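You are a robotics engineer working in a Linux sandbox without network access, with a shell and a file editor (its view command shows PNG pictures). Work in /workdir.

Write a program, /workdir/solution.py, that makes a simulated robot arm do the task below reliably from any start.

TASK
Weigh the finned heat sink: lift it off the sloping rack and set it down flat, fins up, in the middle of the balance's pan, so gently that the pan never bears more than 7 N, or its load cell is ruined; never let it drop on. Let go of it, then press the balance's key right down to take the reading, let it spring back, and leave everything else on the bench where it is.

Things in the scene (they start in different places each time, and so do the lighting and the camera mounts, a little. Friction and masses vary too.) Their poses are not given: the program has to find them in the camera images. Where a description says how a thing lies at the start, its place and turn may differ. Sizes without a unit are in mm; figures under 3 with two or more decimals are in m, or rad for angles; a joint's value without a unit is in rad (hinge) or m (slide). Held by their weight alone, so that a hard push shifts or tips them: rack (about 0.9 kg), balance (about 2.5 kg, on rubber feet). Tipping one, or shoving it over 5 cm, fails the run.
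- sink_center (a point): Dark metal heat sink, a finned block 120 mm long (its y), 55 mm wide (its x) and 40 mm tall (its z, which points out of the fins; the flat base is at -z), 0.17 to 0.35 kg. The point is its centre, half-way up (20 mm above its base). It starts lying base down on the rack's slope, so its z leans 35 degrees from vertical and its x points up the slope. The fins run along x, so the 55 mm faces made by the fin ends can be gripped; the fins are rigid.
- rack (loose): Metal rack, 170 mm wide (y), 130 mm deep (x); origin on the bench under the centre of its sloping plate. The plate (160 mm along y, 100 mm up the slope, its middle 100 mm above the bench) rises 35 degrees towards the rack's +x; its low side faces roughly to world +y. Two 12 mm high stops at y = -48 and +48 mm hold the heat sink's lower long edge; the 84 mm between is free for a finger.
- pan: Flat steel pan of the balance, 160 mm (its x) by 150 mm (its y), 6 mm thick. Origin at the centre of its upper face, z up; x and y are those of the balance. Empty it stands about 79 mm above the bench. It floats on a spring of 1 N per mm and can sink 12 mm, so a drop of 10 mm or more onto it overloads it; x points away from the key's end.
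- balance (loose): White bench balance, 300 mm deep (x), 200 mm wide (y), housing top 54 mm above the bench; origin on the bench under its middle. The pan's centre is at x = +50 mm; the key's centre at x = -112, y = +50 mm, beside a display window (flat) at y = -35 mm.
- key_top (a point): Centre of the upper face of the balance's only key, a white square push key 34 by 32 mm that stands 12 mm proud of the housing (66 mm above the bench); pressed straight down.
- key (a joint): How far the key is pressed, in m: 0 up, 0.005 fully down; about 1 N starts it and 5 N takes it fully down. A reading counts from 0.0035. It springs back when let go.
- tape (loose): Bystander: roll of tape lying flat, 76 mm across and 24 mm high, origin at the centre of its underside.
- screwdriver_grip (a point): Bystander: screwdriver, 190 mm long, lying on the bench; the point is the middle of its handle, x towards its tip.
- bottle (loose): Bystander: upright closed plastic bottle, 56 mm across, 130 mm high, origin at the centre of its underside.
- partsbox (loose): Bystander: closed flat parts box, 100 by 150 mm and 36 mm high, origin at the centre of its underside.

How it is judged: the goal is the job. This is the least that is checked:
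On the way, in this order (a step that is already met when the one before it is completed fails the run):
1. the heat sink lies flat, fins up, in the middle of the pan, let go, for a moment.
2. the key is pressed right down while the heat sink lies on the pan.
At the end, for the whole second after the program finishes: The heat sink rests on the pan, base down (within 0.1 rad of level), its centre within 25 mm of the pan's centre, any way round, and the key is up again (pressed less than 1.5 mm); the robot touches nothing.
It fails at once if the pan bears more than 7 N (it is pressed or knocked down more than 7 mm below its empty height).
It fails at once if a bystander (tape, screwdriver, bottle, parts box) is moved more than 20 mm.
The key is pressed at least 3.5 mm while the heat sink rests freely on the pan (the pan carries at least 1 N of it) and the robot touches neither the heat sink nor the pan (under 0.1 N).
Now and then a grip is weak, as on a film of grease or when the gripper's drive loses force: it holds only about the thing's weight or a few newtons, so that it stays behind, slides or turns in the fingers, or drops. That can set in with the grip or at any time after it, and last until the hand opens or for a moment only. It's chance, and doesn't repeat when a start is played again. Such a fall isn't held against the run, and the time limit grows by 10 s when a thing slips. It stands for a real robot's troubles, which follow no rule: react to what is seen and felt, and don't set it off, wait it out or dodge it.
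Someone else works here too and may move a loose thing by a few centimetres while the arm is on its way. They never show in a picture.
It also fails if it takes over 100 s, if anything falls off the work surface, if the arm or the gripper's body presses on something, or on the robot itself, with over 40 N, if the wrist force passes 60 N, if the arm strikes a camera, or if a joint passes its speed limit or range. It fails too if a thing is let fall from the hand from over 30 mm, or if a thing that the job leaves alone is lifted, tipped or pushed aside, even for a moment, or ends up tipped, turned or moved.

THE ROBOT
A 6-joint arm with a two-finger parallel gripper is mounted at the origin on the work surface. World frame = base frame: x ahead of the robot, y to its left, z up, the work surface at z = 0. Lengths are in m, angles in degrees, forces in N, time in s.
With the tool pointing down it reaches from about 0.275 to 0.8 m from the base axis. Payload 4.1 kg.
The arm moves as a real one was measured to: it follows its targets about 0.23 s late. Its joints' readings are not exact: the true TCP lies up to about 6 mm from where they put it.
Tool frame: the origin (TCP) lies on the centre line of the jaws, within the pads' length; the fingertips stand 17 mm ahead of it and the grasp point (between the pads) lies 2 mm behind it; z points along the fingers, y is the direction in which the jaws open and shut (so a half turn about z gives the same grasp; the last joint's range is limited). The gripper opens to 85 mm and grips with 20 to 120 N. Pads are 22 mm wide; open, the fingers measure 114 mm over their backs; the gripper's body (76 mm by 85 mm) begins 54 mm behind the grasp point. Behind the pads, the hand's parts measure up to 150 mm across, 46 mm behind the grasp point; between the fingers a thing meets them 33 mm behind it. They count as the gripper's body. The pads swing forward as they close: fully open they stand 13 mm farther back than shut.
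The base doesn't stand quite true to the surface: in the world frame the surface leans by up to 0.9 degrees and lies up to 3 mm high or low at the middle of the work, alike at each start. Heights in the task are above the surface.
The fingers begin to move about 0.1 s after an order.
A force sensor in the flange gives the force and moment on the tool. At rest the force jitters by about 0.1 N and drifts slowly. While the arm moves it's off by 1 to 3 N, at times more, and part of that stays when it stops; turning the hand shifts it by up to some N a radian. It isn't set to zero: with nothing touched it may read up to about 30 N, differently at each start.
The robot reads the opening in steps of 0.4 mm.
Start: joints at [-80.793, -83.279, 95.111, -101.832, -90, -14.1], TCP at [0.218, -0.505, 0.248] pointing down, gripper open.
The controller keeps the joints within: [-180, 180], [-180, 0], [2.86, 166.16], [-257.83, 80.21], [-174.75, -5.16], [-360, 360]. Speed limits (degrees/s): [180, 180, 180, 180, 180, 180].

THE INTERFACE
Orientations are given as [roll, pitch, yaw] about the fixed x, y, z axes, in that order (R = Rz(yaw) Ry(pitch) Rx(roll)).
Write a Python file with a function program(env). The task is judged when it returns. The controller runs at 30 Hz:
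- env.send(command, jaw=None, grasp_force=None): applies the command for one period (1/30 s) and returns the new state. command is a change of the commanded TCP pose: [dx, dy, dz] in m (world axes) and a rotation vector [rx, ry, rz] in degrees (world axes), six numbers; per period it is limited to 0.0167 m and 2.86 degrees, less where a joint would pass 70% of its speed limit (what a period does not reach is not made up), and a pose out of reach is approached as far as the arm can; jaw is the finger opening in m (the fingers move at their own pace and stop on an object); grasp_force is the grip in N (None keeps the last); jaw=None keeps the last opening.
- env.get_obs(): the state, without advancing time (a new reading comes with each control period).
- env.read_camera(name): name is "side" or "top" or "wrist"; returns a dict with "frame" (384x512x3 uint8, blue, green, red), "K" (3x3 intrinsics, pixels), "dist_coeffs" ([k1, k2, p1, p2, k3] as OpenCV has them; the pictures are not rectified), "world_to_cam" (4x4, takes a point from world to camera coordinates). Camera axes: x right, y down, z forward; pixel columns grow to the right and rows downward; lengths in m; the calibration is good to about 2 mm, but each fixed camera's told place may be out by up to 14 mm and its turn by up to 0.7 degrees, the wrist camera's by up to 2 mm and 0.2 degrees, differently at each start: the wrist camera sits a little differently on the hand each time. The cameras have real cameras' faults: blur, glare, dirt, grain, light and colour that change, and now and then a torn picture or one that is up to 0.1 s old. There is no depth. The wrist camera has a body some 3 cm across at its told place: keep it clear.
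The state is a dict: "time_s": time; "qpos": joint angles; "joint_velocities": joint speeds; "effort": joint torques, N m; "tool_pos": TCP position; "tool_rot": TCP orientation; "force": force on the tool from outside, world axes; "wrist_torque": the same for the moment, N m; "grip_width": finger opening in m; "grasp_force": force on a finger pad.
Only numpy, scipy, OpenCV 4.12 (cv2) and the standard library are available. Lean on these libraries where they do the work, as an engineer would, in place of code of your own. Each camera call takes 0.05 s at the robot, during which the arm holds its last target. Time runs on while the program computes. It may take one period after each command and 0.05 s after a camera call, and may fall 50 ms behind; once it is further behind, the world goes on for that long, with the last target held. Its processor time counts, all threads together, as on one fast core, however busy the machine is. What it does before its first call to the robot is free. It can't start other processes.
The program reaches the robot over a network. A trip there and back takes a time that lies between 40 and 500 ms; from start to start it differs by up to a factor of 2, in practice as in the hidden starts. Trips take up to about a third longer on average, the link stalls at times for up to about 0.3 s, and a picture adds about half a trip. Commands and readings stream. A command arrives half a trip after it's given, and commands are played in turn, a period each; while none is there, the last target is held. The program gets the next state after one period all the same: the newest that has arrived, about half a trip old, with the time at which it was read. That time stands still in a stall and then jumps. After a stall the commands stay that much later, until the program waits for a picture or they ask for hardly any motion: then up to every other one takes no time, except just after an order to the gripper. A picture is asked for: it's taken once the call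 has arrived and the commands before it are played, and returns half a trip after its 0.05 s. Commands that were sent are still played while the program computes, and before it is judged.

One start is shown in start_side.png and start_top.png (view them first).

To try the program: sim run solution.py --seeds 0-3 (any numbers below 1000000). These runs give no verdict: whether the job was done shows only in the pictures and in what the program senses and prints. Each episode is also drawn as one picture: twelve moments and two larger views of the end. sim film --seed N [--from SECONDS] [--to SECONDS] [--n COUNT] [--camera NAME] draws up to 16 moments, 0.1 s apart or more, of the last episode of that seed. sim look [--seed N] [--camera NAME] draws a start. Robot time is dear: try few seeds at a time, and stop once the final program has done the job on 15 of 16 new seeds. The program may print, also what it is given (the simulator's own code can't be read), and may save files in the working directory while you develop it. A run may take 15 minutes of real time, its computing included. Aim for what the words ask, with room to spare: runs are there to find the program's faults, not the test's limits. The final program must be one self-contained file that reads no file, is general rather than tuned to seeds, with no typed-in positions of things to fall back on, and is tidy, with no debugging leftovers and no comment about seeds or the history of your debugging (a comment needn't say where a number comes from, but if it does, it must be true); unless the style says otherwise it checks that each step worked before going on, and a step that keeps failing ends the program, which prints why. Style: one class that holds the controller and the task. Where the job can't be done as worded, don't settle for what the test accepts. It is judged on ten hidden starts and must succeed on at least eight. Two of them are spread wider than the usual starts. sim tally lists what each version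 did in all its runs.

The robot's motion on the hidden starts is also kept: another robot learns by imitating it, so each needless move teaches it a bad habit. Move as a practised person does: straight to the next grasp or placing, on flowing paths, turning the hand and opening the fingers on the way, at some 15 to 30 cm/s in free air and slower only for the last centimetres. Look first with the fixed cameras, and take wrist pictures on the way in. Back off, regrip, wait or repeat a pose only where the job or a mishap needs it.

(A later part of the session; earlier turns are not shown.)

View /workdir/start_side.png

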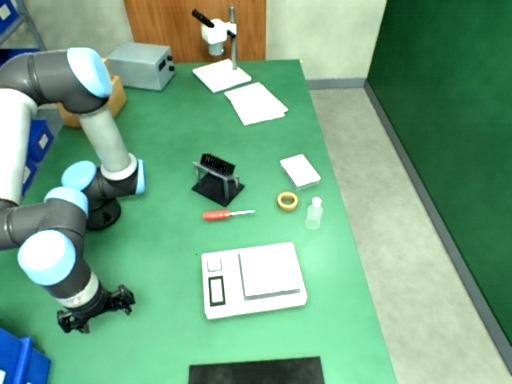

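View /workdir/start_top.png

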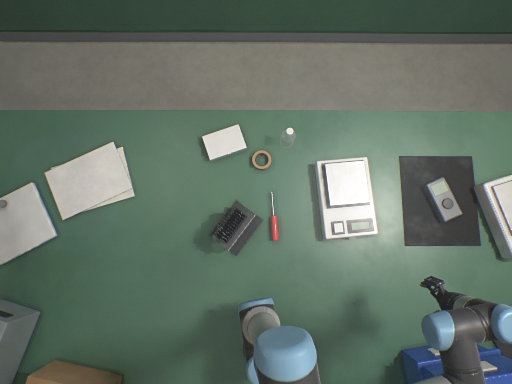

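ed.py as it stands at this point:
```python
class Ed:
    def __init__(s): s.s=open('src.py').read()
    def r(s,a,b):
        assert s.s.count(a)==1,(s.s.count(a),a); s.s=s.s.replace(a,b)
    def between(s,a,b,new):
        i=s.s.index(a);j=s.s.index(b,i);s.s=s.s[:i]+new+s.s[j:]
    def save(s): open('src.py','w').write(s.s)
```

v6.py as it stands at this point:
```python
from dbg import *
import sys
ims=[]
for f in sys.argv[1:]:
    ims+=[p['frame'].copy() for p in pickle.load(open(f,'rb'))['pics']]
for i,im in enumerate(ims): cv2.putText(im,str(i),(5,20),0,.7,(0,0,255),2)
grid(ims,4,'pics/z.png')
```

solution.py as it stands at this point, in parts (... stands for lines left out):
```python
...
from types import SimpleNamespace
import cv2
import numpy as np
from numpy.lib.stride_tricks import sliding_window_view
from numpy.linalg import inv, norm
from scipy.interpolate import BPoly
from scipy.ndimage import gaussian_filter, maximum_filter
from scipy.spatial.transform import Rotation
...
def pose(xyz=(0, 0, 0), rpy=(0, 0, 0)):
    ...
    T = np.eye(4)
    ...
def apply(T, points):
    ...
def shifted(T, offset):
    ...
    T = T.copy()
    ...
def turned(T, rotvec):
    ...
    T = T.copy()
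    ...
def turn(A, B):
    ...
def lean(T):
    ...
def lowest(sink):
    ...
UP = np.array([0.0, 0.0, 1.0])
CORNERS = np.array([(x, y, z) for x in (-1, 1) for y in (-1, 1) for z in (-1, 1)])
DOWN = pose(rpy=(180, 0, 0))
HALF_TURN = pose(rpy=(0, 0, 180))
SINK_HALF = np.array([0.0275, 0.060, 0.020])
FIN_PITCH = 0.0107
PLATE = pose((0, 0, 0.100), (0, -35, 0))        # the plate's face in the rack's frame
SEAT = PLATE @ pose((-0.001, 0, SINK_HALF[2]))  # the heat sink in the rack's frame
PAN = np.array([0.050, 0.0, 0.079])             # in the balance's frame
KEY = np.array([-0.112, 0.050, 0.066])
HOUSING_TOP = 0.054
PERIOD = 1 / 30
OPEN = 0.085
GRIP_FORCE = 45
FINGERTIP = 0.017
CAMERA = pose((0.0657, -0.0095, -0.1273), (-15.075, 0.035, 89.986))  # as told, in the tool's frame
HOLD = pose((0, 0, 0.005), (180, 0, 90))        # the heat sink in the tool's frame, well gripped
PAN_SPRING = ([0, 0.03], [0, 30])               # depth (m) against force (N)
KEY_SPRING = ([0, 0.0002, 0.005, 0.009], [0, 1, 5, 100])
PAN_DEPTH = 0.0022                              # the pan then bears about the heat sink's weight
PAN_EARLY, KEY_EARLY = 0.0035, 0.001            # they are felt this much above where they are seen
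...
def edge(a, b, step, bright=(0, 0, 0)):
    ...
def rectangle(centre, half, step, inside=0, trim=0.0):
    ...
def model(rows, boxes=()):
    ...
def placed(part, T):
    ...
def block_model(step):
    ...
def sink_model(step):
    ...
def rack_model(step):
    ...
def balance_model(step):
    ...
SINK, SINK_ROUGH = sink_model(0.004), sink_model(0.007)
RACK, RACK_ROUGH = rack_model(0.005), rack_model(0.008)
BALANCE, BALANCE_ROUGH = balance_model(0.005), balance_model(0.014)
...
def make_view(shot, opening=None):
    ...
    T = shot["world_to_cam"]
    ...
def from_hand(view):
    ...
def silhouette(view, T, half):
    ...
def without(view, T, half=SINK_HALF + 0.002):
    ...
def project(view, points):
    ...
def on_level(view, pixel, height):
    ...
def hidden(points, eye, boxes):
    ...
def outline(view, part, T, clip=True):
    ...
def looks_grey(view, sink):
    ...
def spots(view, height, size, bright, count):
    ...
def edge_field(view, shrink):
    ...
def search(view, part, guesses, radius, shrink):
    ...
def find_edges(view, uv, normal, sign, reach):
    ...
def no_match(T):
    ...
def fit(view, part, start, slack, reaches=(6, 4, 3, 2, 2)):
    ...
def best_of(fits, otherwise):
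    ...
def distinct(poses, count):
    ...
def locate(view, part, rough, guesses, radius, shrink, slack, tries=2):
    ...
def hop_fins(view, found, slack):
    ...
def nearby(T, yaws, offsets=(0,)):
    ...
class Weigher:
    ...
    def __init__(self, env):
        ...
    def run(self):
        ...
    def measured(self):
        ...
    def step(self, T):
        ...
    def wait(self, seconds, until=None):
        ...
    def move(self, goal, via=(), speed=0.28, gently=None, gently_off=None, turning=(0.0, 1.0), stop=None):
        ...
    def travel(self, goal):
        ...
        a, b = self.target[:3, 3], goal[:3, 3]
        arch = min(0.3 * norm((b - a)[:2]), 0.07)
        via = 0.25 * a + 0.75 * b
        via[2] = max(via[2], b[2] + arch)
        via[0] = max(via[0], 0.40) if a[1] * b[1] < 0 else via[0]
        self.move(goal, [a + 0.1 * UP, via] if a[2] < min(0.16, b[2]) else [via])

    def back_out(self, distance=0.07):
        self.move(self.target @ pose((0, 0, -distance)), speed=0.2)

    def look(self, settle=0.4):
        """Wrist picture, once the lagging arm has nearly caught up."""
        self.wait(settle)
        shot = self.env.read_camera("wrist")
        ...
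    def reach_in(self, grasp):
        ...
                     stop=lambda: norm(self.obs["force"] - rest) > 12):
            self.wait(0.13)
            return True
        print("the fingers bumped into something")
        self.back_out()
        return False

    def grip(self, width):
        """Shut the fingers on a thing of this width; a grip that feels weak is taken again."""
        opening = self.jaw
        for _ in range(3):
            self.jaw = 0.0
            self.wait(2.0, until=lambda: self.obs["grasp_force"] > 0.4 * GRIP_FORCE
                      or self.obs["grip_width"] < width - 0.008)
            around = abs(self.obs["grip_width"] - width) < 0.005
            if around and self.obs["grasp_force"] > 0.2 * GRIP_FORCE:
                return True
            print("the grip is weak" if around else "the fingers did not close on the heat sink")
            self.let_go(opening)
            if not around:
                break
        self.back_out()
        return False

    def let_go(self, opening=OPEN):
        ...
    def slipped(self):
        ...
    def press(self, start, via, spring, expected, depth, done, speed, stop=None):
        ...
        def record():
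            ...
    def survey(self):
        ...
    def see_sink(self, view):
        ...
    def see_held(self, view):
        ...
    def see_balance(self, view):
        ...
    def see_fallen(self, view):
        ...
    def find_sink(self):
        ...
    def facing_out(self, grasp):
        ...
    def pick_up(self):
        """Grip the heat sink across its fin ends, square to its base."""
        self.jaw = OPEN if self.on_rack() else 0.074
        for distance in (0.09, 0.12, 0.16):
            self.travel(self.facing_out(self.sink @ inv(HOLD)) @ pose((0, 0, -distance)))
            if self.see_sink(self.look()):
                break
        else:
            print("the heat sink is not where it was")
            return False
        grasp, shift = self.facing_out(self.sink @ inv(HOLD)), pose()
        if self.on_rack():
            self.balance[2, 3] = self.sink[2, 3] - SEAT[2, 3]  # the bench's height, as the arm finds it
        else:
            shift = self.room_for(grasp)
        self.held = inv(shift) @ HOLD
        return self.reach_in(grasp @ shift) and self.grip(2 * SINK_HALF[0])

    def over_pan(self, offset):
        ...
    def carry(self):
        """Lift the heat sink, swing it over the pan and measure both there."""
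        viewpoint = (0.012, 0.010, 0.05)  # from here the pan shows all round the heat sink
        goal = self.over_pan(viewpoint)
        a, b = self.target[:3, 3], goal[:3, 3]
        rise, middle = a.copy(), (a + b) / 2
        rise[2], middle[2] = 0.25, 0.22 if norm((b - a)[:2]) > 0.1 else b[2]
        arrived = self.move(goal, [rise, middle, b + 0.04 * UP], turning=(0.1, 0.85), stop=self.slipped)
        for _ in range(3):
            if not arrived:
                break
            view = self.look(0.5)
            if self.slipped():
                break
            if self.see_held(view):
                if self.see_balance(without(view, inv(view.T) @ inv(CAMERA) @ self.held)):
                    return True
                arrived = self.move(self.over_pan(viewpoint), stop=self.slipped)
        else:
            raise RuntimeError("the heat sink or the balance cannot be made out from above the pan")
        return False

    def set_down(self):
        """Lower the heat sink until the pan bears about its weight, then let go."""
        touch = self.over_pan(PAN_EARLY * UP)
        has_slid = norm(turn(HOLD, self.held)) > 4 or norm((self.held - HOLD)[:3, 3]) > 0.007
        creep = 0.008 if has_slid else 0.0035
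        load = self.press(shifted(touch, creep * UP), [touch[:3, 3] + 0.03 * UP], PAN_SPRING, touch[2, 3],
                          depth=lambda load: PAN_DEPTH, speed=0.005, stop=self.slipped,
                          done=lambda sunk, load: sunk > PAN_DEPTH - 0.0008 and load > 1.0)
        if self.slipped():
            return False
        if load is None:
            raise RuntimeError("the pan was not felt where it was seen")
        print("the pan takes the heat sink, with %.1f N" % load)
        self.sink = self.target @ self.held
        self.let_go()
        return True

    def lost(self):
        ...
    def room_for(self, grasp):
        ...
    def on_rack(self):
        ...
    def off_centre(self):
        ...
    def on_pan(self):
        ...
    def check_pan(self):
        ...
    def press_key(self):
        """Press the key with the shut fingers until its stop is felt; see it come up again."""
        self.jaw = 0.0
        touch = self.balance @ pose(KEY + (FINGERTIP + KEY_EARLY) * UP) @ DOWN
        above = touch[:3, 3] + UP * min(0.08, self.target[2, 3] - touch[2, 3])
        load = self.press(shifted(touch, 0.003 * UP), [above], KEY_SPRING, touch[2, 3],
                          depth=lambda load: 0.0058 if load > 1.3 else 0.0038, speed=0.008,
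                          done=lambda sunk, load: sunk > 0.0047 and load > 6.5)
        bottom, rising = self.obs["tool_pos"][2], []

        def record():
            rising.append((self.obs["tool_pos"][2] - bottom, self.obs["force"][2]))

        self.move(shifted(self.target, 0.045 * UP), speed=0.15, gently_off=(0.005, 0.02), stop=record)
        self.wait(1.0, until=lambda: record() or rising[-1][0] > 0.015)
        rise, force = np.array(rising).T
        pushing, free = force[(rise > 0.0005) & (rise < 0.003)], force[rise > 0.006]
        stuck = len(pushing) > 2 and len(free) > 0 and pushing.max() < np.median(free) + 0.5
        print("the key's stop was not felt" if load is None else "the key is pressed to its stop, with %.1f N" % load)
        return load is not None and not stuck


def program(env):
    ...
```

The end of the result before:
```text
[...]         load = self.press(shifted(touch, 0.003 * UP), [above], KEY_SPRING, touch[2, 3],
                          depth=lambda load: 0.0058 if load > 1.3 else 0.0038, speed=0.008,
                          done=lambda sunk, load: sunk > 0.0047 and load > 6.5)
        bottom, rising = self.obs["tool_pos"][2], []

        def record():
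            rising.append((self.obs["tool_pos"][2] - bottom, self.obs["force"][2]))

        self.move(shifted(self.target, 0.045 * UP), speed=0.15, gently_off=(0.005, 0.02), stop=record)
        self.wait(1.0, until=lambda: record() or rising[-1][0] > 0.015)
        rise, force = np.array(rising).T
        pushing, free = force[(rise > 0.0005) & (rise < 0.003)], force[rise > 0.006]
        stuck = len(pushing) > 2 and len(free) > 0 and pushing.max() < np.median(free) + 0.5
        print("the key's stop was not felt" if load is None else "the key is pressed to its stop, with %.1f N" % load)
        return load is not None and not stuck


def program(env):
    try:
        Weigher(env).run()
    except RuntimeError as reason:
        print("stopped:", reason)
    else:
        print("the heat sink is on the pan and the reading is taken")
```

```bash
cd /workdir; python3 - <<'E'
from ed import Ed
e=Ed()
e.r("""    def back_out(self, distance=0.07):
        self.move(self.target @ pose((0, 0, -distance)), speed=0.2)""","""    def back_out(self):
        self.move(self.target @ pose((0, 0, -0.07)), speed=0.2)""")
e.r("""    def grip(self, width):
        \"\"\"Shut the fingers on a thing of this width; a grip that feels weak is taken again.\"\"\"
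        opening = self.jaw""","""    def grip(self):
        \"\"\"Shut the fingers on the heat sink; a grip that feels weak is taken again.\"\"\"
        width, opening = 2 * SINK_HALF[0], self.jaw""")
e.r("self.grip(2 * SINK_HALF[0])","self.grip()")
e.r("""stop=self.slipped)
        else:
            raise""","""stop=self.slipped)
            elif self.obs["grasp_force"] < 1:
                break
        else:
            raise""")
e.r("rise[2], middle[2] = 0.25, 0.22 if norm((b - a)[:2]) > 0.1 else b[2]","rise[2], middle[2] = (0.25, 0.22) if norm((b - a)[:2]) > 0.1 else (b[2], b[2])")
e.r("is felt; see it come up again","is felt, and feel it follow them up again")
e.r("swing it over the pan and measure both there.","swing it over the pan and measure both there; False if it slips out.")
e.r("then let go.\"\"\"","then let go; False if it slips out.\"\"\"")
e.save()
E
grep -v '# DEV' src.py > solution.py; grep -n "DEV\|fmt(\|seed" solution.py; sim run solution.py --seeds 1000-1007 | sed 's/peaks (forces smoothed over 0.04 s; joint_speed as a share of its limit)://; /printed:/d'
```

```text
seed 1000: ran (22.07 s, 0.42 s of it while the program computed)
   {'wrist_N': 14.21, 'joint_speed': 0.52}; upsets: ['balance was moved 30 mm at 3.0 s']
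    the pan takes the heat sink, with 1.2 N
    the heat sink lies 1 mm from the pan's centre, 0.3 degrees off level
    the key is pressed to its stop, with 6.7 N
    the heat sink is on the pan and the reading is taken
seed 1001: ran (20.09 s, 0.29 s of it while the program computed)
   {'wrist_N': 12.95, 'joint_speed': 0.25}; upsets: ['balance was moved 31 mm at 7.7 s']
    the pan takes the heat sink, with 1.4 N
    the heat sink lies 0 mm from the pan's centre, 0.3 degrees off level
    the key is pressed to its stop, with 6.7 N
    the heat sink is on the pan and the reading is taken
seed 1002: ran (21.47 s, 0.58 s of it while the program computed)
   {'wrist_N': 10.29, 'joint_speed': 0.24}
    the pan takes the heat sink, with 1.4 N
    the heat sink lies 0 mm from the pan's centre, 0.1 degrees off level
    the key is pressed to its stop, with 7.1 N
    the heat sink is on the pan and the reading is taken
seed 1003: ran (20.2 s, 0.64 s of it while the program computed)
   {'wrist_N': 16.21, 'joint_speed': 0.3}; upsets: ['balance was moved 34 mm at 8.0 s']
    the pan takes the heat sink, with 1.1 N
    the heat sink lies 0 mm from the pan's centre, 0.1 degrees off level
    the key is pressed to its stop, with 6.7 N
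    the heat sink is on the pan and the reading is taken
seed 1004: ran (20.19 s, 0.42 s of it while the program computed)
   {'wrist_N': 13.43, 'joint_speed': 0.24}; upsets: ['balance was moved 32 mm at 7.5 s']
    the pan takes the heat sink, with 1.6 N
    the heat sink lies 1 mm from the pan's centre, 0.3 degrees off level
    the key is pressed to its stop, with 7.7 N
    the heat sink is on the pan and the reading is taken
seed 1005: ran (22.62 s, 0.47 s of it while the program computed)
   {'wrist_N': 12.93, 'joint_speed': 0.23}
    the pan takes the heat sink, with 1.6 N
    the heat sink lies 1 mm from the pan's centre, 0.1 degrees off level
    the key is pressed to its stop, with 7.4 N
    the heat sink is on the pan and the reading is taken
seed 1006: ran (21.38 s, 0.29 s of it while the program computed)
   {'wrist_N': 18.16, 'joint_speed': 0.33}; upsets: ['balance was moved 27 mm at 9.6 s']
    the pan takes the heat sink, with 1.1 N
    the heat sink lies 0 mm from the pan's centre, 0.4 degrees off level
    the key is pressed to its stop, with 7.5 N
    the heat sink is on the pan and the reading is taken
seed 1007: ran (21.08 s, 0.31 s of it while the program computed)
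   {'wrist_N': 16.68, 'joint_speed': 0.32}; upsets: ['balance was moved 19 mm at 3.2 s']
    the pan takes the heat sink, with 1.4 N
    the heat sink lies 0 mm from the pan's centre, 0.1 degrees off level
    the key is pressed to its stop, with 6.6 N
    the heat sink is on the pan and the reading is taken
seed 1000 drawn, picture: /workdir/pics/film_48_1000.png
seed 1001 drawn, picture: /workdir/pics/film_48_1001.png
seed 1002 drawn, picture: /workdir/pics/film_48_1002.png
seed 1003 drawn, picture: /workdir/pics/film_48_1003.png
seed 1004 drawn, picture: /workdir/pics/film_48_1004.png
seed 1005 drawn, picture: /workdir/pics/film_48_1005.png
seed 1006 drawn, picture: /workdir/pics/film_48_1006.png
seed 1007 drawn, picture: /workdir/pics/film_48_1007.png
8 run
```

```bash
cd /workdir; sim run solution.py --seeds 1008-1015 | sed 's/peaks (forces smoothed over 0.04 s; joint_speed as a share of its limit)://; /printed:/d; /drawn/d'; python3 - <<'E'
import cv2,glob,numpy as np
fs=sorted(glob.glob('pics/film_*_10[01][0-9].png'),key=lambda f:f[-8:]);print(len(fs))
ims=[]
for f in fs:
    im=cv2.imread(f);a=im[675:,600:][120:360,130:470];b=im[:225,:300][60:200,110:260];t=cv2.imread(f)[450:675,900:][60:200,110:260]
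    s=np.vstack([cv2.resize(b,(129,120)),cv2.resize(t,(129,120))]);c=np.hstack([s,a]);cv2.putText(c,f[-8:-4],(135,20),0,.6,(0,0,255),2);ims.append(c)
cv2.imwrite('pics/z.png',np.vstack([np.hstack(ims[i:i+4]) for i in range(0,16,4)]))
E
```

View /workdir/pics/z.png

View /workdir/pics/film_48_1000.png

```text
seed 1008: ran (23.22 s, 0.57 s of it while the program computed)
   {'wrist_N': 13.74, 'joint_speed': 0.24}; upsets: ['balance was moved 19 mm at 9.7 s']
    the pan takes the heat sink, with 1.3 N
    the heat sink lies 0 mm from the pan's centre, 0.2 degrees off level
    the key is pressed to its stop, with 7.7 N
    the heat sink is on the pan and the reading is taken
seed 1009: ran (19.45 s, 0.27 s of it while the program computed)
   {'wrist_N': 16.28, 'joint_speed': 0.26}; upsets: ['balance was moved 32 mm at 7.5 s']
    the pan takes the heat sink, with 1.4 N
    the heat sink lies 1 mm from the pan's centre, 0.1 degrees off level
    the key is pressed to its stop, with 6.5 N
    the heat sink is on the pan and the reading is taken
seed 1010: ran (23.06 s, 0.33 s of it while the program computed)
   {'wrist_N': 13.45, 'joint_speed': 0.27}
    the pan takes the heat sink, with 1.4 N
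    the heat sink lies 1 mm from the pan's centre, 0.2 degrees off level
    the key is pressed to its stop, with 7.8 N
    the heat sink is on the pan and the reading is taken
seed 1011: ran (21.01 s, 0.28 s of it while the program computed)
   {'wrist_N': 14.7, 'joint_speed': 0.46}; upsets: ['balance was moved 32 mm at 8.7 s']
    the pan takes the heat sink, with 1.5 N
    the heat sink lies 0 mm from the pan's centre, 0.2 degrees off level
    the key is pressed to its stop, with 6.9 N
    the heat sink is on the pan and the reading is taken
seed 1012: ran (19.54 s, 0.23 s of it while the program computed)
   {'wrist_N': 19.35, 'joint_speed': 0.28}
    the pan takes the heat sink, with 1.4 N
    the heat sink lies 0 mm from the pan's centre, 0.1 degrees off level
    the key is pressed to its stop, with 6.6 N
    the heat sink is on the pan and the reading is taken
seed 1013: ran (20.25 s, 0.21 s of it while the program computed)
   {'wrist_N': 13.24, 'joint_speed': 0.22}; upsets: ['balance was moved 30 mm at 7.9 s']
    the pan takes the heat sink, with 1.3 N
    the heat sink lies 1 mm from the pan's centre, 0.2 degrees off level
    the key is pressed to its stop, with 6.6 N
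    the heat sink is on the pan and the reading is taken
seed 1014: ran (20.22 s, 0.25 s of it while the program computed)
   {'wrist_N': 12.62, 'joint_speed': 0.29}
    the pan takes the heat sink, with 1.1 N
    the heat sink lies 1 mm from the pan's centre, 0.2 degrees off level
    the key is pressed to its stop, with 7.5 N
    the heat sink is on the pan and the reading is taken
seed 1015: ran (21.57 s, 0.33 s of it while the program computed)
   {'wrist_N': 14.83, 'joint_speed': 0.3}; upsets: ['balance was moved 29 mm at 9.8 s']
    the pan takes the heat sink, with 1.4 N
    the heat sink lies 1 mm from the pan's centre, 0.1 degrees off level
    the key is pressed to its stop, with 7.2 N
    the heat sink is on the pan and the reading is taken
8 run
16
```

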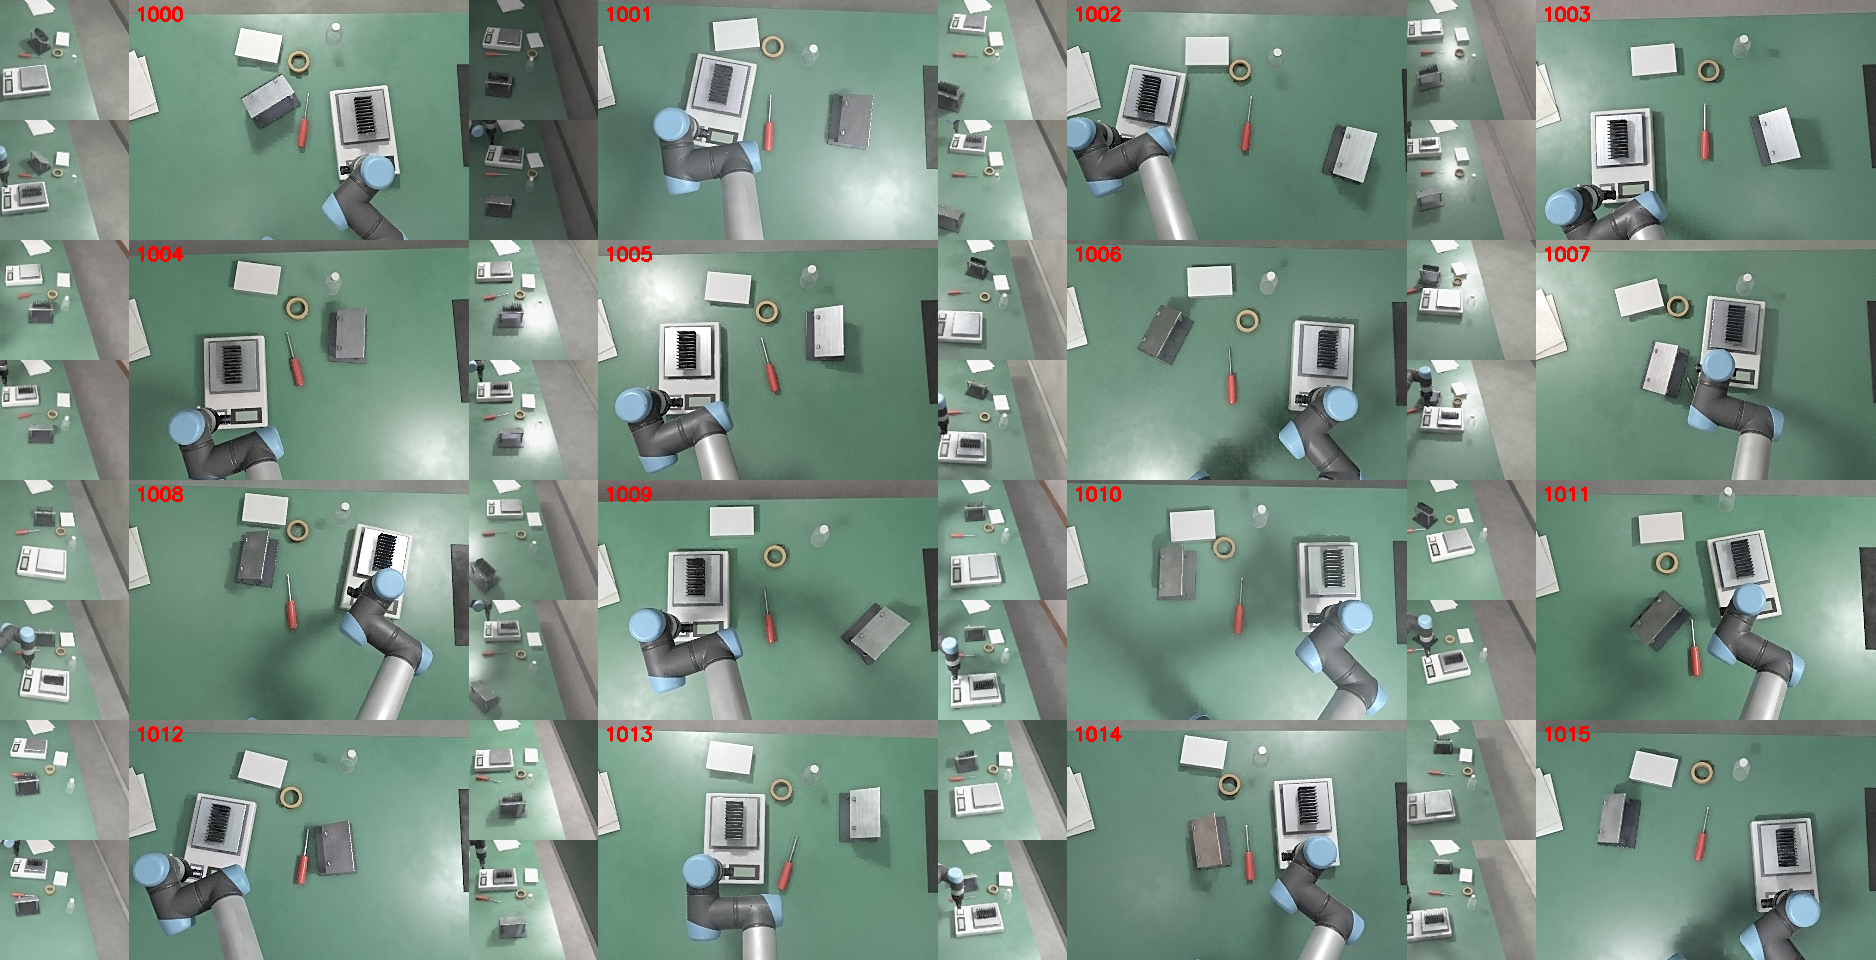

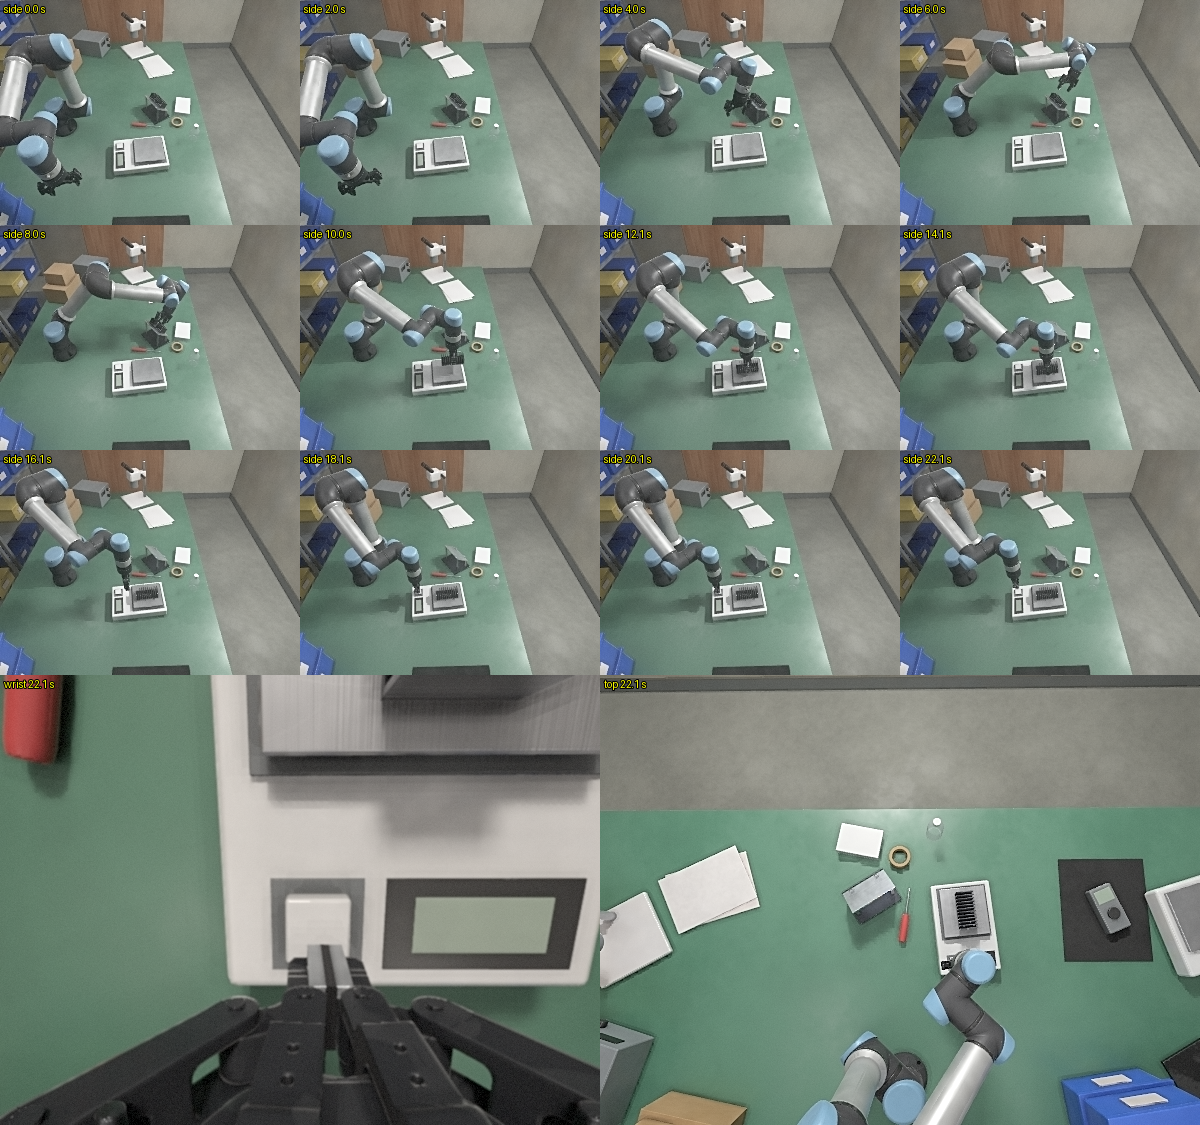

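```bash
cd /workdir; sim tally | tail -8; grep -n "^import\|^from\|^class\|open(" solution.py; wc -l solution.py
```

```text
version 12, dev.py: 1 runs, on seeds 14; peak wrist force 6 N, highest fall 0 mm, largest shift of a thing to be left alone 0 mm
version 13, dev.py: 1 runs, on seeds 13; peak wrist force 64 N, highest fall 98 mm, largest shift of a thing to be left alone 42 mm
version 14, dev.py: 1 runs, on seeds 8; peak wrist force 14 N, highest fall 88 mm, largest shift of a thing to be left alone 244 mm
version 15, dev.py: 1 runs, on seeds 8; peak wrist force 62 N, highest fall 80 mm, largest shift of a thing to be left alone 150 mm
version 16, dev.py: 1 runs, on seeds 15; peak wrist force 43 N, highest fall 109 mm, largest shift of a thing to be left alone 3 mm
version 17, dev.py: 1 runs, on seeds 16; peak wrist force 10 N, highest fall 13 mm, largest shift of a thing to be left alone 0 mm
version 18, dev.py: 1 runs, on seeds 17; peak wrist force 6 N, highest fall 98 mm, largest shift of a thing to be left alone 22 mm
version 19, solution.py as it stands: 16 runs, on seeds 1000-1015; peak wrist force 19 N, highest fall 0 mm, largest shift of a thing to be left alone 2 mm
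7:from types import SimpleNamespace
9:import cv2
10:import numpy as np
11:from numpy.lib.stride_tricks import sliding_window_view
12:from numpy.linalg import inv, norm
13:from scipy.interpolate import BPoly
14:from scipy.ndimage import gaussian_filter, maximum_filter
15:from scipy.spatial.transform import Rotation
418:class Weigher:
840 solution.py
```

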